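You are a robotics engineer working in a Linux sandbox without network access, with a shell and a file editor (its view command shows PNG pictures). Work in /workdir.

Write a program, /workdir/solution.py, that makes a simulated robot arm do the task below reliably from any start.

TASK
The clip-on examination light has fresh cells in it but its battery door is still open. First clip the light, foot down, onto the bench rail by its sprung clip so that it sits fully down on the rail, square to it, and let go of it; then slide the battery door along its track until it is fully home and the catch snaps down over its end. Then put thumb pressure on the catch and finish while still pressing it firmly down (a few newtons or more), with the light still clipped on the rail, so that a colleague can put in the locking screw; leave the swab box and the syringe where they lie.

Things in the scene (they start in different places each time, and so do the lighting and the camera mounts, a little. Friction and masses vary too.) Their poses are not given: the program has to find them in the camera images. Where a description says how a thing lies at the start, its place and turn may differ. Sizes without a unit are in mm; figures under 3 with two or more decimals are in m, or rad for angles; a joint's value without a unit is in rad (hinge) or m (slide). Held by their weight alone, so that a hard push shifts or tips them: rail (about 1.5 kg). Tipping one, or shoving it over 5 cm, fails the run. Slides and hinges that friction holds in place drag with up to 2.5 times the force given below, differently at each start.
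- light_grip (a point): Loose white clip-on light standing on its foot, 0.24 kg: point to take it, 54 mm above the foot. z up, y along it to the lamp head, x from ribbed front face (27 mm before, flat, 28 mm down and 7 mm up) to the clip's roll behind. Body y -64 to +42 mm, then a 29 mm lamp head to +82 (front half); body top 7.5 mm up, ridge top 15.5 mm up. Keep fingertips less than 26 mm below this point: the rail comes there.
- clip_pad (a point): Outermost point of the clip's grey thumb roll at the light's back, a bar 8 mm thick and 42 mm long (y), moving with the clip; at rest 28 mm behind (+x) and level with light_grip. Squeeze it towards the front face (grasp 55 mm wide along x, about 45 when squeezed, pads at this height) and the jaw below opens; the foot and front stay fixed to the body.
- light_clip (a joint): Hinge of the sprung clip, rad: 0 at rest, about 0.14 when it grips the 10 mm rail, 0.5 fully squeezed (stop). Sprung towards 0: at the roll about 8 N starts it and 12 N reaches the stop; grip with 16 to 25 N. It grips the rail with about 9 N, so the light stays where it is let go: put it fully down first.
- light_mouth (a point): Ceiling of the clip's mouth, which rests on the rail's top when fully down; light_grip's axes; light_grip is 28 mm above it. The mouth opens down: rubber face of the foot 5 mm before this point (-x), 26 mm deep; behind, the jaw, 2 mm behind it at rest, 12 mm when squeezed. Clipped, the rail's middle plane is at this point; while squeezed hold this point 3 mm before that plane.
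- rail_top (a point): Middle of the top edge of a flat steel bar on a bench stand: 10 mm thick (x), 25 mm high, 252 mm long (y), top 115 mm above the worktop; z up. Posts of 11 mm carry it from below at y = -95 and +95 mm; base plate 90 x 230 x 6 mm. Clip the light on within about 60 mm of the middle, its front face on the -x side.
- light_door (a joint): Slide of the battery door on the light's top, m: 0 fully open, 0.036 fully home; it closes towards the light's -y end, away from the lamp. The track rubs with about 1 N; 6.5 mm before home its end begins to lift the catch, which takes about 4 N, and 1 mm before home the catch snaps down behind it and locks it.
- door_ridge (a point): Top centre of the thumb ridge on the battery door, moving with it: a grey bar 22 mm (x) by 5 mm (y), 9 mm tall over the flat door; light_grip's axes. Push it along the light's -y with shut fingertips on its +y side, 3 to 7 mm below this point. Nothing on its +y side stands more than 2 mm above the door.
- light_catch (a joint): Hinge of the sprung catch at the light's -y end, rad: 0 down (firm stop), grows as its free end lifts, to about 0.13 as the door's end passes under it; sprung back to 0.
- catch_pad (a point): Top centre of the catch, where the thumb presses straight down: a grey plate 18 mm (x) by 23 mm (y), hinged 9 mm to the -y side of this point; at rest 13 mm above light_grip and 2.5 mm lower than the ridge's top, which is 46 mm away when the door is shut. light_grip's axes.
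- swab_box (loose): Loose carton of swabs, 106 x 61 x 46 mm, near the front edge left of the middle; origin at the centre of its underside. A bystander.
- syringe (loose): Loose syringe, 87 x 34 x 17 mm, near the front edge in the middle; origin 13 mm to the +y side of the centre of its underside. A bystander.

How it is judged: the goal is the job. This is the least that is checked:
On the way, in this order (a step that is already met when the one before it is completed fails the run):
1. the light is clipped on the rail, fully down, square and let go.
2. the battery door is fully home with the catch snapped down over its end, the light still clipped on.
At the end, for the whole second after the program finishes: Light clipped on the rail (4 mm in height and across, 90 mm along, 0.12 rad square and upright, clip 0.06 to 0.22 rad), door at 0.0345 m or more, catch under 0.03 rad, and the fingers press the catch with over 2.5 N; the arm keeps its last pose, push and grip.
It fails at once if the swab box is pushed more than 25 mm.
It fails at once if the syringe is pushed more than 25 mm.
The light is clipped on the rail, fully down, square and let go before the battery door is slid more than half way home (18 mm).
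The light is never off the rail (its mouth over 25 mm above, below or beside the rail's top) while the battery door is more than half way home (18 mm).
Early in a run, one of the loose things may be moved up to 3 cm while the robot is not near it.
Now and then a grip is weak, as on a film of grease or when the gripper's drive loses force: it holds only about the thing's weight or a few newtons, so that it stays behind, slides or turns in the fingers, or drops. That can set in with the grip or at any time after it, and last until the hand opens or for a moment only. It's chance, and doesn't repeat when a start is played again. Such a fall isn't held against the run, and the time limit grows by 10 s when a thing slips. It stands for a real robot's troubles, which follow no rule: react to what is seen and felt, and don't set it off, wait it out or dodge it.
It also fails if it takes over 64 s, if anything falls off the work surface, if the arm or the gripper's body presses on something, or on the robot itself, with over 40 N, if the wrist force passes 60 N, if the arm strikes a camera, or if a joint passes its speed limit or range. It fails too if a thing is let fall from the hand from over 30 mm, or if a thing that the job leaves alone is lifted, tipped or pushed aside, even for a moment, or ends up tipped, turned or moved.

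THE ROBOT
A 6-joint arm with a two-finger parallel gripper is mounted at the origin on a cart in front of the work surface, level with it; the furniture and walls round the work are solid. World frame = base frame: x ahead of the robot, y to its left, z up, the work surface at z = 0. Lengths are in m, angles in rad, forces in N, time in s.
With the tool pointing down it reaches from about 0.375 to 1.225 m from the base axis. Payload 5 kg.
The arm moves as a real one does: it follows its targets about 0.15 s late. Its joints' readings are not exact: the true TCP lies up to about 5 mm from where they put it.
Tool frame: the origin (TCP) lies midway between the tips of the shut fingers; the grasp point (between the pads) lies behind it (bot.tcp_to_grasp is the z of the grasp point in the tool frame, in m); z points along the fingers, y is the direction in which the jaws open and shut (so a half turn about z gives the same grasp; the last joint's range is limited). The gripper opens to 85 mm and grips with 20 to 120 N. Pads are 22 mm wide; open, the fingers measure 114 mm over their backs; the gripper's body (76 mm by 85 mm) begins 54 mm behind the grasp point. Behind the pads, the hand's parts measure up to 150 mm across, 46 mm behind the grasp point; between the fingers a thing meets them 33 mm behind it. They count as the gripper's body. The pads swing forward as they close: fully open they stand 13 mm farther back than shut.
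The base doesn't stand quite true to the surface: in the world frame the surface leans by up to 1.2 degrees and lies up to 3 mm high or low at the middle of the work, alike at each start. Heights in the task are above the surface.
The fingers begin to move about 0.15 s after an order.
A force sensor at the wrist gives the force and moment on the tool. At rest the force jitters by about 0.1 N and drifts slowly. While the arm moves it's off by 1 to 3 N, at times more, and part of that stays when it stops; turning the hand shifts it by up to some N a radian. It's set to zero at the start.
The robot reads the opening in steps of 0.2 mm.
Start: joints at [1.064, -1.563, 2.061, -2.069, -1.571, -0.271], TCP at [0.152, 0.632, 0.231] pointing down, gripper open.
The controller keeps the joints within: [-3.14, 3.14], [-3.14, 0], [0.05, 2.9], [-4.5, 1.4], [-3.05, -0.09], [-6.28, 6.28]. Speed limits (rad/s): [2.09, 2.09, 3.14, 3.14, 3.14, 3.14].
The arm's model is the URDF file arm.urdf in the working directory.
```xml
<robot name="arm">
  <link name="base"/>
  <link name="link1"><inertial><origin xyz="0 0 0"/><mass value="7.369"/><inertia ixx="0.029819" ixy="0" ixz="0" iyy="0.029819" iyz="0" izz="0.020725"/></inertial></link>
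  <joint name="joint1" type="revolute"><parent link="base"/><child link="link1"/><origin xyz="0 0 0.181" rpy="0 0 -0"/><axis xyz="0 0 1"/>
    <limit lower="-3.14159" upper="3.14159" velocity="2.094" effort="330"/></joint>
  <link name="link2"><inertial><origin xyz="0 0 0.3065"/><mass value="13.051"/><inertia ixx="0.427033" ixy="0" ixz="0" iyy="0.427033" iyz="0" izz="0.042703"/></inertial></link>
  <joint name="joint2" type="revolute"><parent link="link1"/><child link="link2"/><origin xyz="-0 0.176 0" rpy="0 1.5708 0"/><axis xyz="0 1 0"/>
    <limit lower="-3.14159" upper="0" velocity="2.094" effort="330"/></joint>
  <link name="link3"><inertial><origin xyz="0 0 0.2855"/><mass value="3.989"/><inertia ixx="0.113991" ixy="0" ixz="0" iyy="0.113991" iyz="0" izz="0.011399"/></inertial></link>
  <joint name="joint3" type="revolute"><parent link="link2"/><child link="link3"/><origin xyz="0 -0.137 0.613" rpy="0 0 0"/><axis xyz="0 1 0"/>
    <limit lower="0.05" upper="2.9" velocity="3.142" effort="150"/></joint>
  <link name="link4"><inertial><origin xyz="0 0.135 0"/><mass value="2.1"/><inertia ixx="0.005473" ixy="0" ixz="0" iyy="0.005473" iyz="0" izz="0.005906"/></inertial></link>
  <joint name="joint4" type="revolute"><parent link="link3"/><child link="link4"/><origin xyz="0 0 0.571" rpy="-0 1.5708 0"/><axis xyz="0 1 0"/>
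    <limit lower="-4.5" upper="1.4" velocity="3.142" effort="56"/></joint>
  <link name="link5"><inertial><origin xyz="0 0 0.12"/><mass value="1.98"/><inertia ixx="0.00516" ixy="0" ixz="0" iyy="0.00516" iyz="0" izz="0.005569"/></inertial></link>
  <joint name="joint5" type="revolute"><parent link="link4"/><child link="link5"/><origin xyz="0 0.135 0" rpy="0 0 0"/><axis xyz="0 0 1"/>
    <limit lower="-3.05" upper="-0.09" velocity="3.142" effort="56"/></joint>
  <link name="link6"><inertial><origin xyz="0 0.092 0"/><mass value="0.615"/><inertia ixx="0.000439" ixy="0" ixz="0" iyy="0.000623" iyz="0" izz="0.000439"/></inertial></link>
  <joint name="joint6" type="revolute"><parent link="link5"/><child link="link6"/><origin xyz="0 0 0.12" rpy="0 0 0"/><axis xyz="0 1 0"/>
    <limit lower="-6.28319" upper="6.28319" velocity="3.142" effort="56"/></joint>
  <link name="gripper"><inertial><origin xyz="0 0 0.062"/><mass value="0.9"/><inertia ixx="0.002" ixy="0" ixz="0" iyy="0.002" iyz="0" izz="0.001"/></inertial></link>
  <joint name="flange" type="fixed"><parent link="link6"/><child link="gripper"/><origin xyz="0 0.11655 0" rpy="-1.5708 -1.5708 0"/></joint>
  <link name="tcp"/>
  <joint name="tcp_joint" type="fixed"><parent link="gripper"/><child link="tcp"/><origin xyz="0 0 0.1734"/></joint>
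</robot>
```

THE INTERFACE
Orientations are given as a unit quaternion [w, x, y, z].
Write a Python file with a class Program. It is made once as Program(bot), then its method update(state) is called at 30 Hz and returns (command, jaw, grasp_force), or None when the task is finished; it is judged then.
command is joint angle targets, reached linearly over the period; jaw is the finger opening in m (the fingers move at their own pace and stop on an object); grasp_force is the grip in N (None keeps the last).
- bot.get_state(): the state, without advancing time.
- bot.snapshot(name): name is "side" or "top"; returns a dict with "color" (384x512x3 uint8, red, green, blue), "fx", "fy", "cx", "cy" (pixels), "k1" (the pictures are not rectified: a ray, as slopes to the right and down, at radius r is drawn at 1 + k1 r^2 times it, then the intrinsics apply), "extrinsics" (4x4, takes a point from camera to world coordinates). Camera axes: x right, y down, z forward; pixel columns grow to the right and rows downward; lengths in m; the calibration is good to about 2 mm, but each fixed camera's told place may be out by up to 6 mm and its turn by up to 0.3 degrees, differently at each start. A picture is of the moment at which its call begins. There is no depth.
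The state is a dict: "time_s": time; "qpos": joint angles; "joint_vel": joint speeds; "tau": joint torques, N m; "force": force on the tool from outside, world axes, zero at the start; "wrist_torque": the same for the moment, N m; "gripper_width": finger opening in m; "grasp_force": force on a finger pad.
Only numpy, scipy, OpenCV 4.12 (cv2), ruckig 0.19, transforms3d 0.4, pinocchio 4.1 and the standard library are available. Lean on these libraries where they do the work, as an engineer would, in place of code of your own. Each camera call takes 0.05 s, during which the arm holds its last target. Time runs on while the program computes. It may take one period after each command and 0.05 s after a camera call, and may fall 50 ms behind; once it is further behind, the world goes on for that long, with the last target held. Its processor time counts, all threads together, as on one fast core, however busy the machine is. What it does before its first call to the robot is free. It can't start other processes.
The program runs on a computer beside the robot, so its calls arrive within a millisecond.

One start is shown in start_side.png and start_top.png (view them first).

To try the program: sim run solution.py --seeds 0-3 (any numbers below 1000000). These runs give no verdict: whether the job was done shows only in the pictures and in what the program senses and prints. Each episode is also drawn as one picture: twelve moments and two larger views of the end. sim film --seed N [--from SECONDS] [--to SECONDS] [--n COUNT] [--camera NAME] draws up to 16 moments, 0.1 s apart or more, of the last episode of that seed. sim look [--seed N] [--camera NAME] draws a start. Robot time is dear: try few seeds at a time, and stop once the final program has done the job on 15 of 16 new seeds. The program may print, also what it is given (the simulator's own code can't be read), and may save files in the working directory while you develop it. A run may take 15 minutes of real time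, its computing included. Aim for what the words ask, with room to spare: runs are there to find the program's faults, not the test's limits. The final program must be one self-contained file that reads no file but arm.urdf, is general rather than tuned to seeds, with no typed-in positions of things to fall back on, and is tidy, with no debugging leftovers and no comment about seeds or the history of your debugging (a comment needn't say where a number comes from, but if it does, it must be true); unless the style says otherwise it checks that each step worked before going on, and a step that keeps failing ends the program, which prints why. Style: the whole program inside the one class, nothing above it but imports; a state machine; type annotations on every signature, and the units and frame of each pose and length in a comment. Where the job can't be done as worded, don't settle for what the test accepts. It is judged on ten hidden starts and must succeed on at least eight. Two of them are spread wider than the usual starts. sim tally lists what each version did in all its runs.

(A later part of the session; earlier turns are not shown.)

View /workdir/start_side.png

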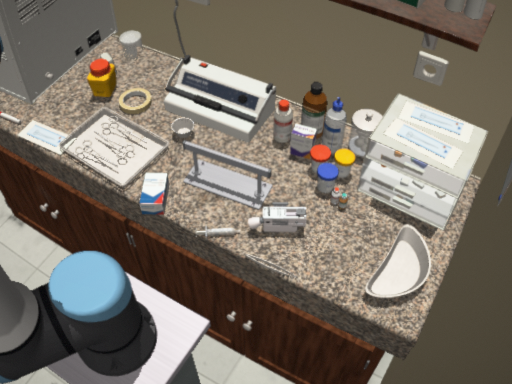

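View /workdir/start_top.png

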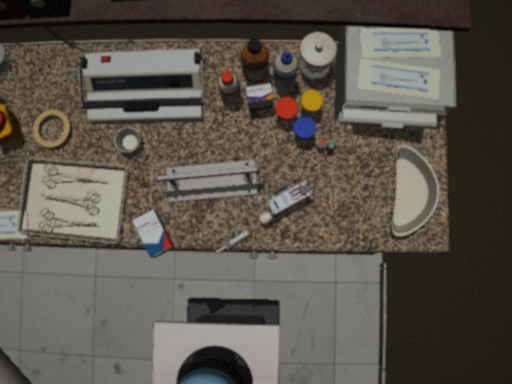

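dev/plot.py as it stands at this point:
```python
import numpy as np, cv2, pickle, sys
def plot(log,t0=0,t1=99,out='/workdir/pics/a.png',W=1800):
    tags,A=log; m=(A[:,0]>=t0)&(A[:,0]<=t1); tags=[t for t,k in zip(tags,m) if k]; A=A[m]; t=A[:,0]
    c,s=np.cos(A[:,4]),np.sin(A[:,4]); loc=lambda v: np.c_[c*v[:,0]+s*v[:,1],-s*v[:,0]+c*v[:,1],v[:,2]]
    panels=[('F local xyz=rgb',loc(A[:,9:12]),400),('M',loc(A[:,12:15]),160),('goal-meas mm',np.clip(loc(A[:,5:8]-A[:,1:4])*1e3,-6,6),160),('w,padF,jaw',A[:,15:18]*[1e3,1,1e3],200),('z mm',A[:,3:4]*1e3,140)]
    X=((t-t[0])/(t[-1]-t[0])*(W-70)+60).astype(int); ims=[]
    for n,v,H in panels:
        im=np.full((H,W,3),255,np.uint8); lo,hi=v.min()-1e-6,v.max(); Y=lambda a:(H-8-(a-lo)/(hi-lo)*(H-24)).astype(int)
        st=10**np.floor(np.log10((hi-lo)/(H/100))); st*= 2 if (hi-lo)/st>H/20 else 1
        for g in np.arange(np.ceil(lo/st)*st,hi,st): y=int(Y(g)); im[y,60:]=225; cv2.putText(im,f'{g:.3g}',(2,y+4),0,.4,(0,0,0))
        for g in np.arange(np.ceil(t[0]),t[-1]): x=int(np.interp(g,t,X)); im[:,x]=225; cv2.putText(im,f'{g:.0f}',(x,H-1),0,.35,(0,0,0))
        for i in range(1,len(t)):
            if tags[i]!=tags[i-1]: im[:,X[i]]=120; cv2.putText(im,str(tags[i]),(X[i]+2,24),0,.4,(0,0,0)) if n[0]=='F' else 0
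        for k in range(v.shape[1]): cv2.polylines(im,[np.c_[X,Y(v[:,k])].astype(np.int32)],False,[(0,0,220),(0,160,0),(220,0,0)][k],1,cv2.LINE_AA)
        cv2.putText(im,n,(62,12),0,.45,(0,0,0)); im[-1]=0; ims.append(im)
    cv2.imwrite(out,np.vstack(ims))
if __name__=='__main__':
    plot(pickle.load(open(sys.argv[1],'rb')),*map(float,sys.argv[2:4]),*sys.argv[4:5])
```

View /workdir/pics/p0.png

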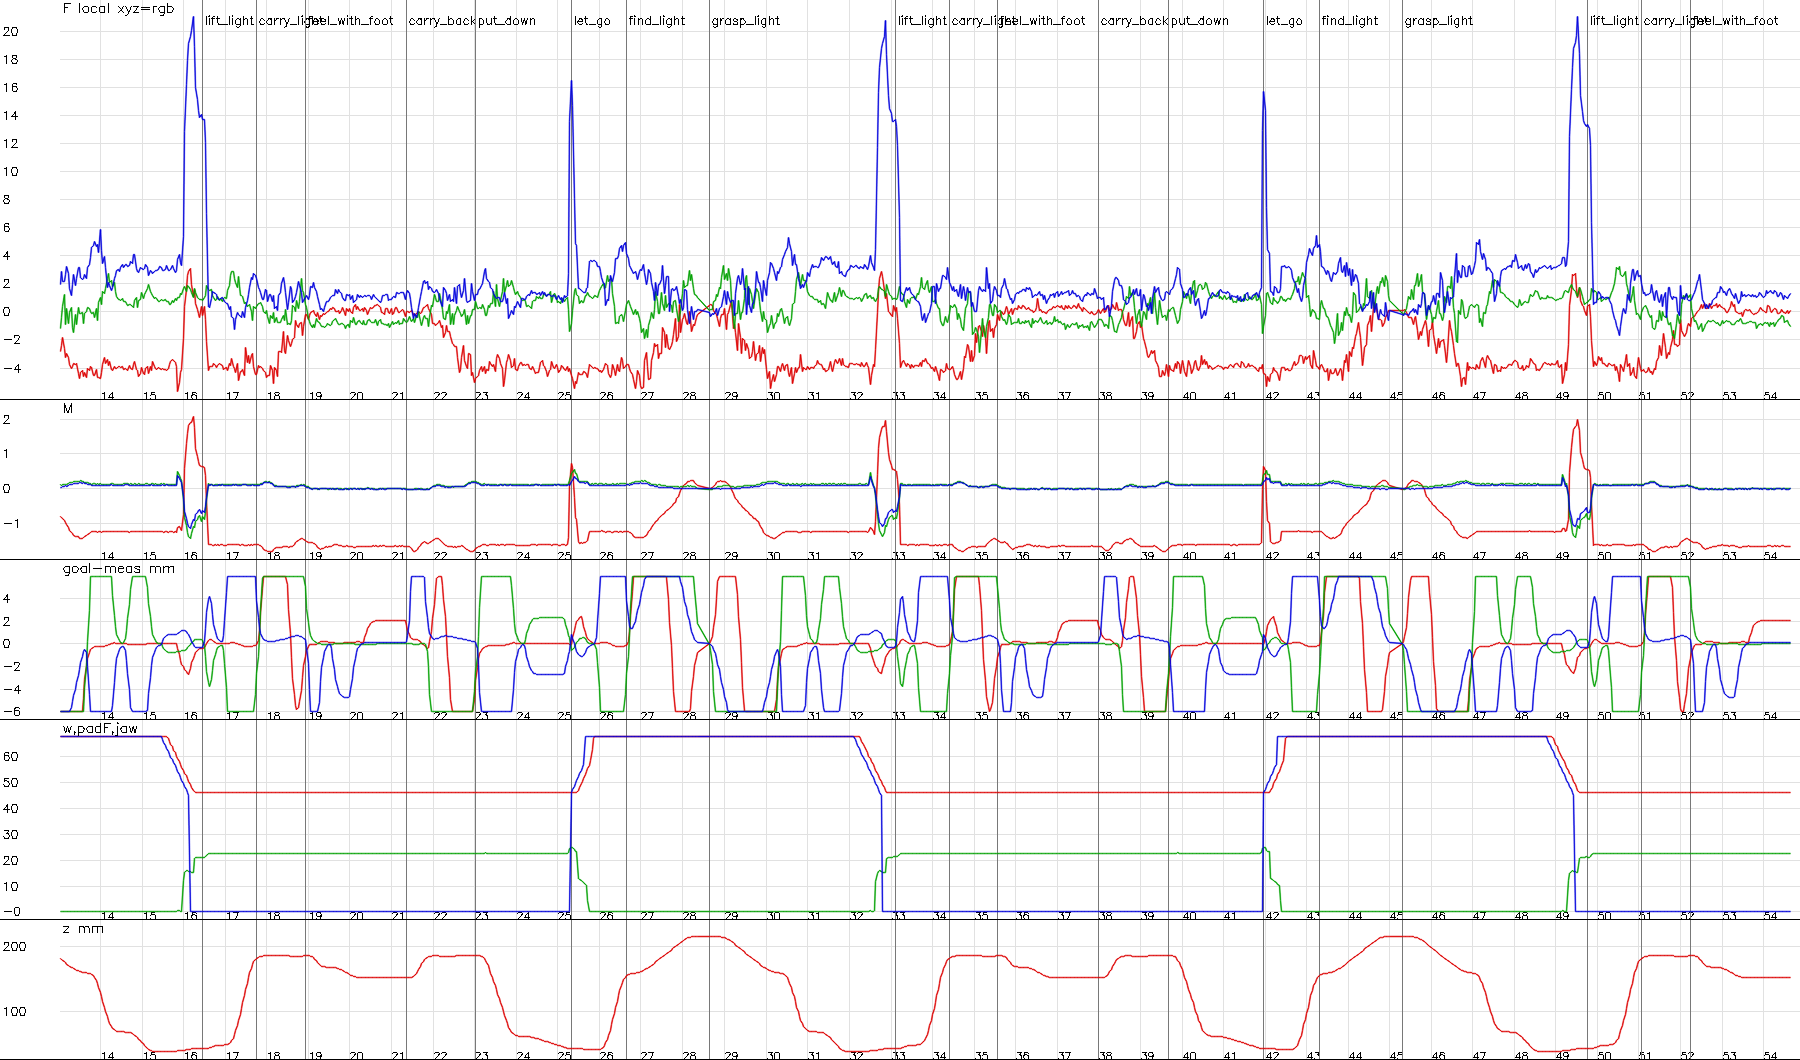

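```bash
cd /workdir; sed -i 's/{time.time()%1e5:.3f}/{time.time_ns()%10**13}_{id(s)%9973}/' dev/wrap.txt; python3 dev/plot.py logs/seed2.pkl 2 21 pics/p2.png; python3 - <<'E'
import pickle,numpy as np
np.set_printoptions(precision=4,suppress=True,linewidth=200)
l,i=pickle.load(open('logs/seed2.looks','rb')); print(i)
t,A=pickle.load(open('logs/seed2.pkl','rb')); 
print(A[(A[:,0]>8.2)&(A[:,0]<8.9)][:,:12])
t,A=pickle.load(open('logs/seed3.pkl','rb')); print(A[-1,0],t[-1])
E
```

View /workdir/pics/p2.png

```text
{'rail': array([ 0.5189,  0.0976,  0.1158, -0.2684,  0.    ]), 'bias': {'top': array([-0.0035, -0.0017,  0.0008,  0.0008,  0.    ]), 'side': array([-0.0035, -0.0093,  0.0008, -0.0008,  0.    ])}, 'light': array([ 0.4983, -0.2539,  0.0548, -0.3483,  0.    ]), 'rail_seen': {'top': array([ 0.5224,  0.0993,  0.115 , -0.2693,  0.    ]), 'side': array([ 0.5224,  0.1069,  0.115 , -0.2676,  0.    ])}}
[[  8.2167   0.5505   0.224    0.1284  -0.2406   0.5506   0.224    0.1284  -0.2407  -0.0402  -0.152    0.0889]
 [  8.25     0.5506   0.224    0.1284  -0.2406   0.5506   0.224    0.1279  -0.2407  -0.1248  -0.0635   0.1283]
 [  8.2833   0.5506   0.224    0.1284  -0.2406   0.5506   0.224    0.127   -0.2407   0.0372  -0.0883   0.2351]
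 [  8.3167   0.5506   0.224    0.1283  -0.2406   0.5506   0.224    0.1257  -0.2407   0.0344  -0.1117   0.2659]
 [  8.35     0.5506   0.224    0.128   -0.2406   0.5506   0.224    0.1239  -0.2407   0.0614  -0.0534   0.5835]
 [  8.3833   0.5507   0.224    0.1274  -0.2406   0.5506   0.224    0.1219  -0.2407  -0.0004  -0.2262   0.7074]
 [  8.4167   0.5507   0.2241   0.1264  -0.2406   0.5506   0.224    0.1199  -0.2407   0.4013  -0.3678   0.4073]
 [  8.45     0.5507   0.2241   0.1252  -0.2406   0.5506   0.224    0.1179  -0.2407   0.6863  -0.5706   0.1729]
 [  8.4833   0.5507   0.2241   0.1236  -0.2407   0.5506   0.224    0.1159  -0.2407   0.5671  -0.5182   0.3052]
 [  8.5167   0.5507   0.2241   0.1219  -0.2407   0.5506   0.224    0.1139  -0.2407   0.0263  -0.5414   0.2304]
 [  8.55     0.5507   0.2241   0.1201  -0.2407   0.5506   0.224    0.112   -0.2407   0.2415  -0.0834  -0.2162]
 [  8.5833   0.5506   0.224    0.1182  -0.2407   0.5506   0.224    0.1105  -0.2407   0.0839  -0.4064  -0.6705]
 [  8.6167   0.5506   0.224    0.1163  -0.2407   0.5506   0.224    0.1093  -0.2407  -0.1831  -0.5637  -0.5475]
 [  8.65     0.5507   0.224    0.1146  -0.2407   0.5506   0.224    0.1087  -0.2407 -10.3046  -1.9235  37.8729]
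 [  8.6833   0.5516   0.2242   0.114   -0.2406   0.5508   0.224    0.1156  -0.2407 -14.8364   0.2997  58.1445]
 [  8.7167   0.5526   0.2243   0.114   -0.2406   0.5508   0.224    0.1162  -0.2407 -10.2092  -0.8294  52.9063]
 [  8.75     0.5528   0.2242   0.1146  -0.2407   0.5508   0.224    0.1176  -0.2407  -0.714   -1.3997  25.4671]
 [  8.7833   0.5525   0.2242   0.1152  -0.2407   0.5508   0.224    0.1199  -0.2407   4.4192   0.283    6.1396]
 [  8.8167   0.5518   0.2241   0.1157  -0.2407   0.5508   0.224    0.1228  -0.2407  -0.0029  -0.6275  -1.0613]
 [  8.85     0.5511   0.2241   0.1167  -0.2407   0.5508   0.224    0.1258  -0.2407  -0.464   -0.1478  -0.8665]
 [  8.8833   0.5508   0.224    0.1183  -0.2407   0.5508   0.224    0.1285  -0.2407  -0.1434  -0.134   -0.96  ]]
54.875 feel_with_foot
```

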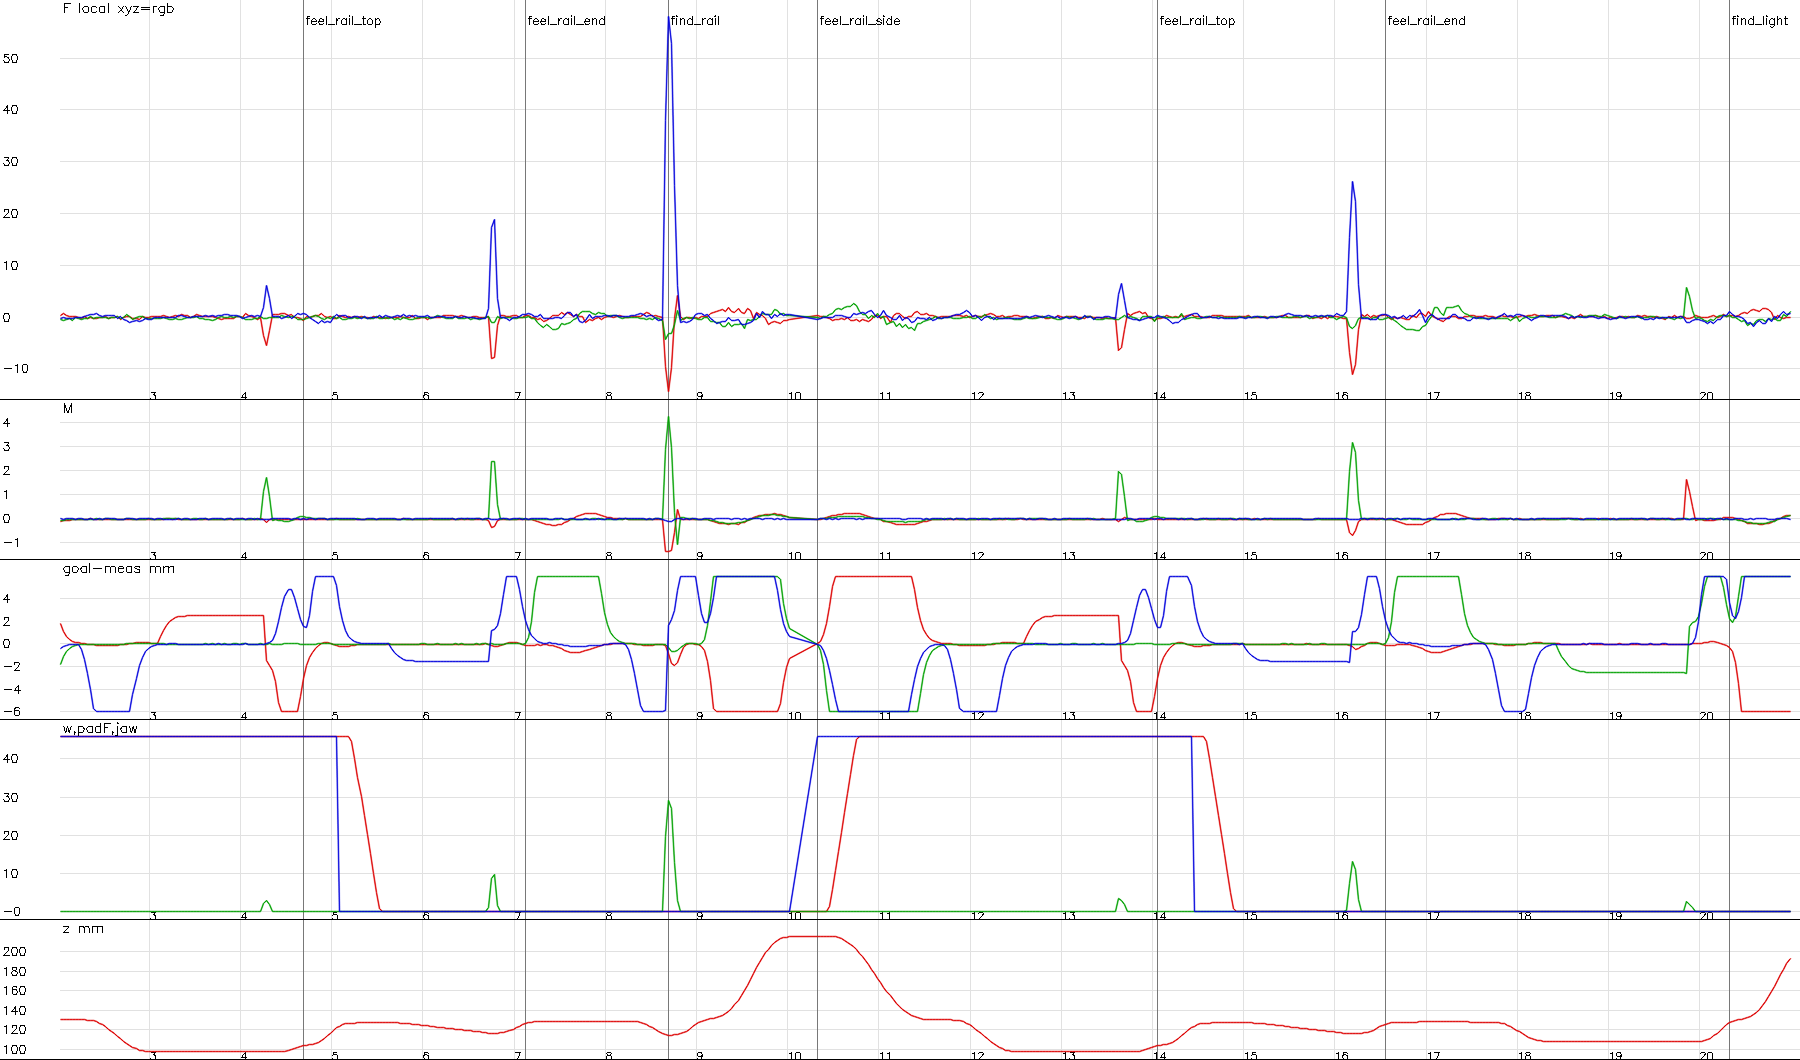

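```bash
cd /workdir; sim film --seed 2 --from 0 --to 3 --n 12 --camera side; sim film --seed 1 --from 0 --to 11 --n 12 --camera side
```

```text
picture: /workdir/pics/part_2_2.png
picture: /workdir/pics/part_3_1.png
```

View /workdir/pics/part_2_2.png

View /workdir/pics/part_3_1.png

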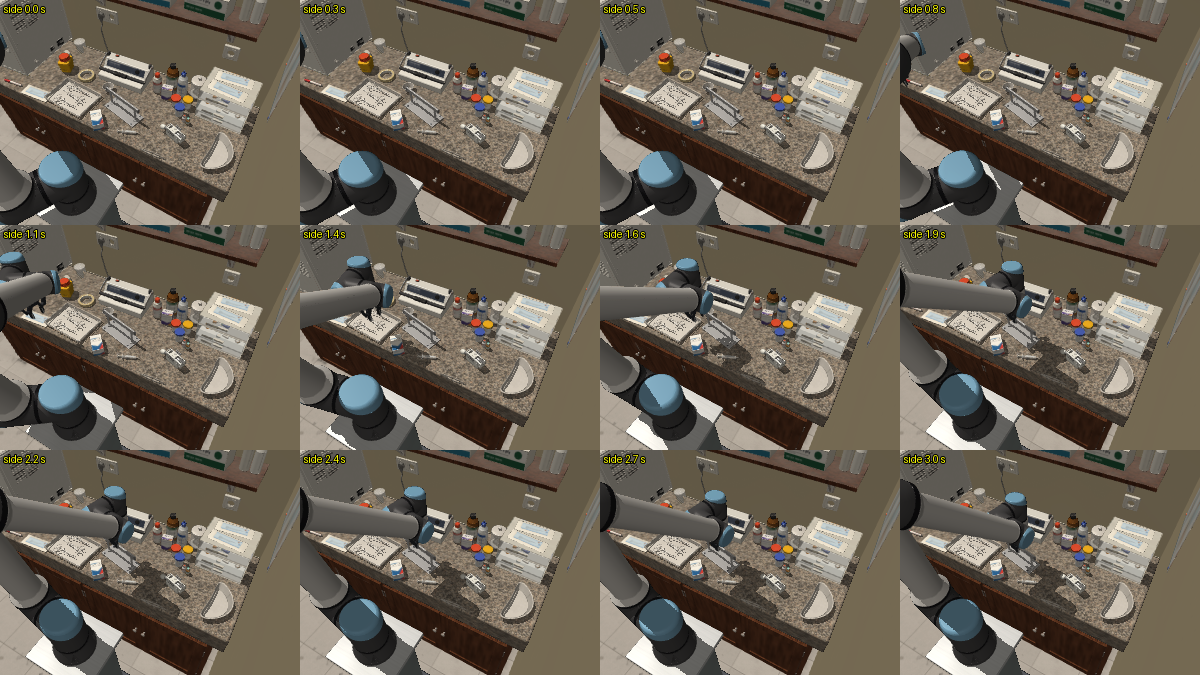

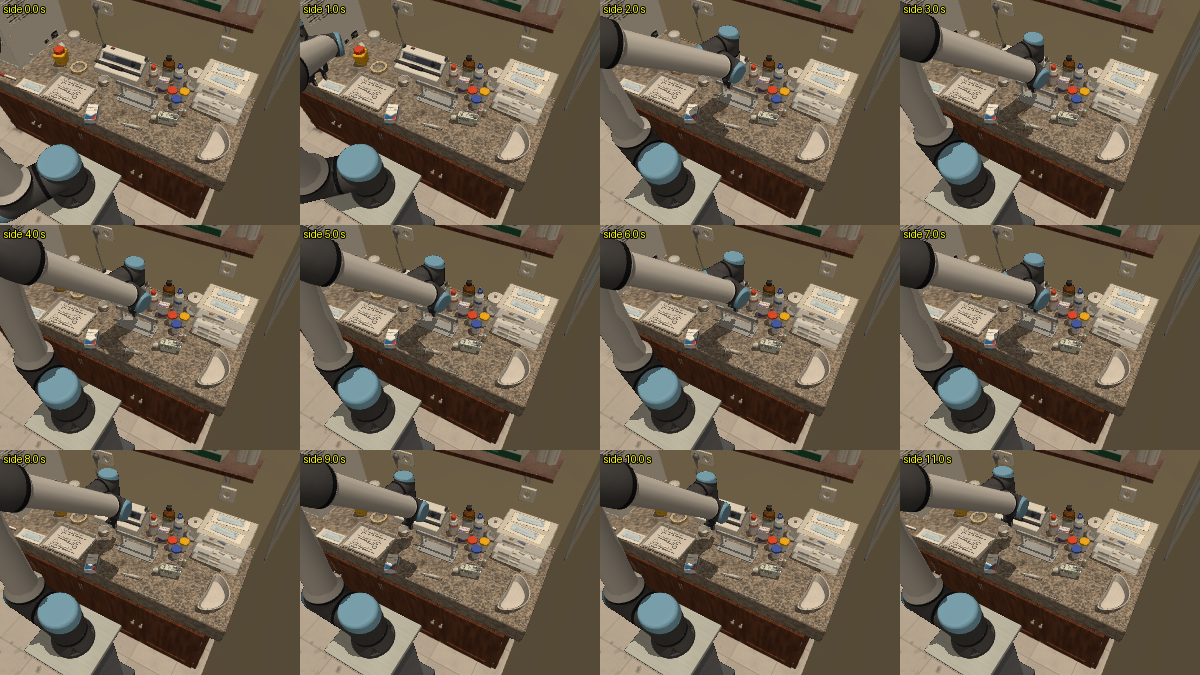

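```bash
cd /workdir; for a in "0.5 0.8" "0.9 1.2" "1.3 1.6" "1.7 2.0"; do set -- $a; sim film --seed 2 --from $1 --to $2 --n 4 --camera side; done | awk '{print $2}' > dev/l.txt; python3 - <<'E'
import cv2,numpy as np,pickle
rows=[]
for f in open('/workdir/dev/l.txt').read().split():
    im=cv2.imread(f); h,w=im.shape[0]//2,im.shape[1]//2
    t=[cv2.resize(im[r*h+150:r*h+270,c*w+170:c*w+320],None,fx=3,fy=3) for r in(0,1) for c in(0,1)]
    for x in t: x[::40,::4]=(0,255,255); x[::4,::40]=(0,255,255)
    rows.append(np.hstack(t))
cv2.imwrite('/workdir/pics/a.png',np.vstack(rows))
t,A=pickle.load(open('/workdir/logs/seed2.pkl','rb'))
for r in A[10:60:3]: print(round(r[0],2),round(np.linalg.norm(r[1:4]-[.513,.071,.06]),3))
E
```

View /workdir/pics/a.png

```text
0.62 0.669
0.72 0.641
0.82 0.599
0.92 0.545
1.02 0.487
1.12 0.428
1.22 0.369
1.32 0.31
1.42 0.252
1.52 0.195
1.62 0.143
1.72 0.104
1.82 0.082
1.92 0.073
2.02 0.071
2.12 0.07
2.22 0.07
```

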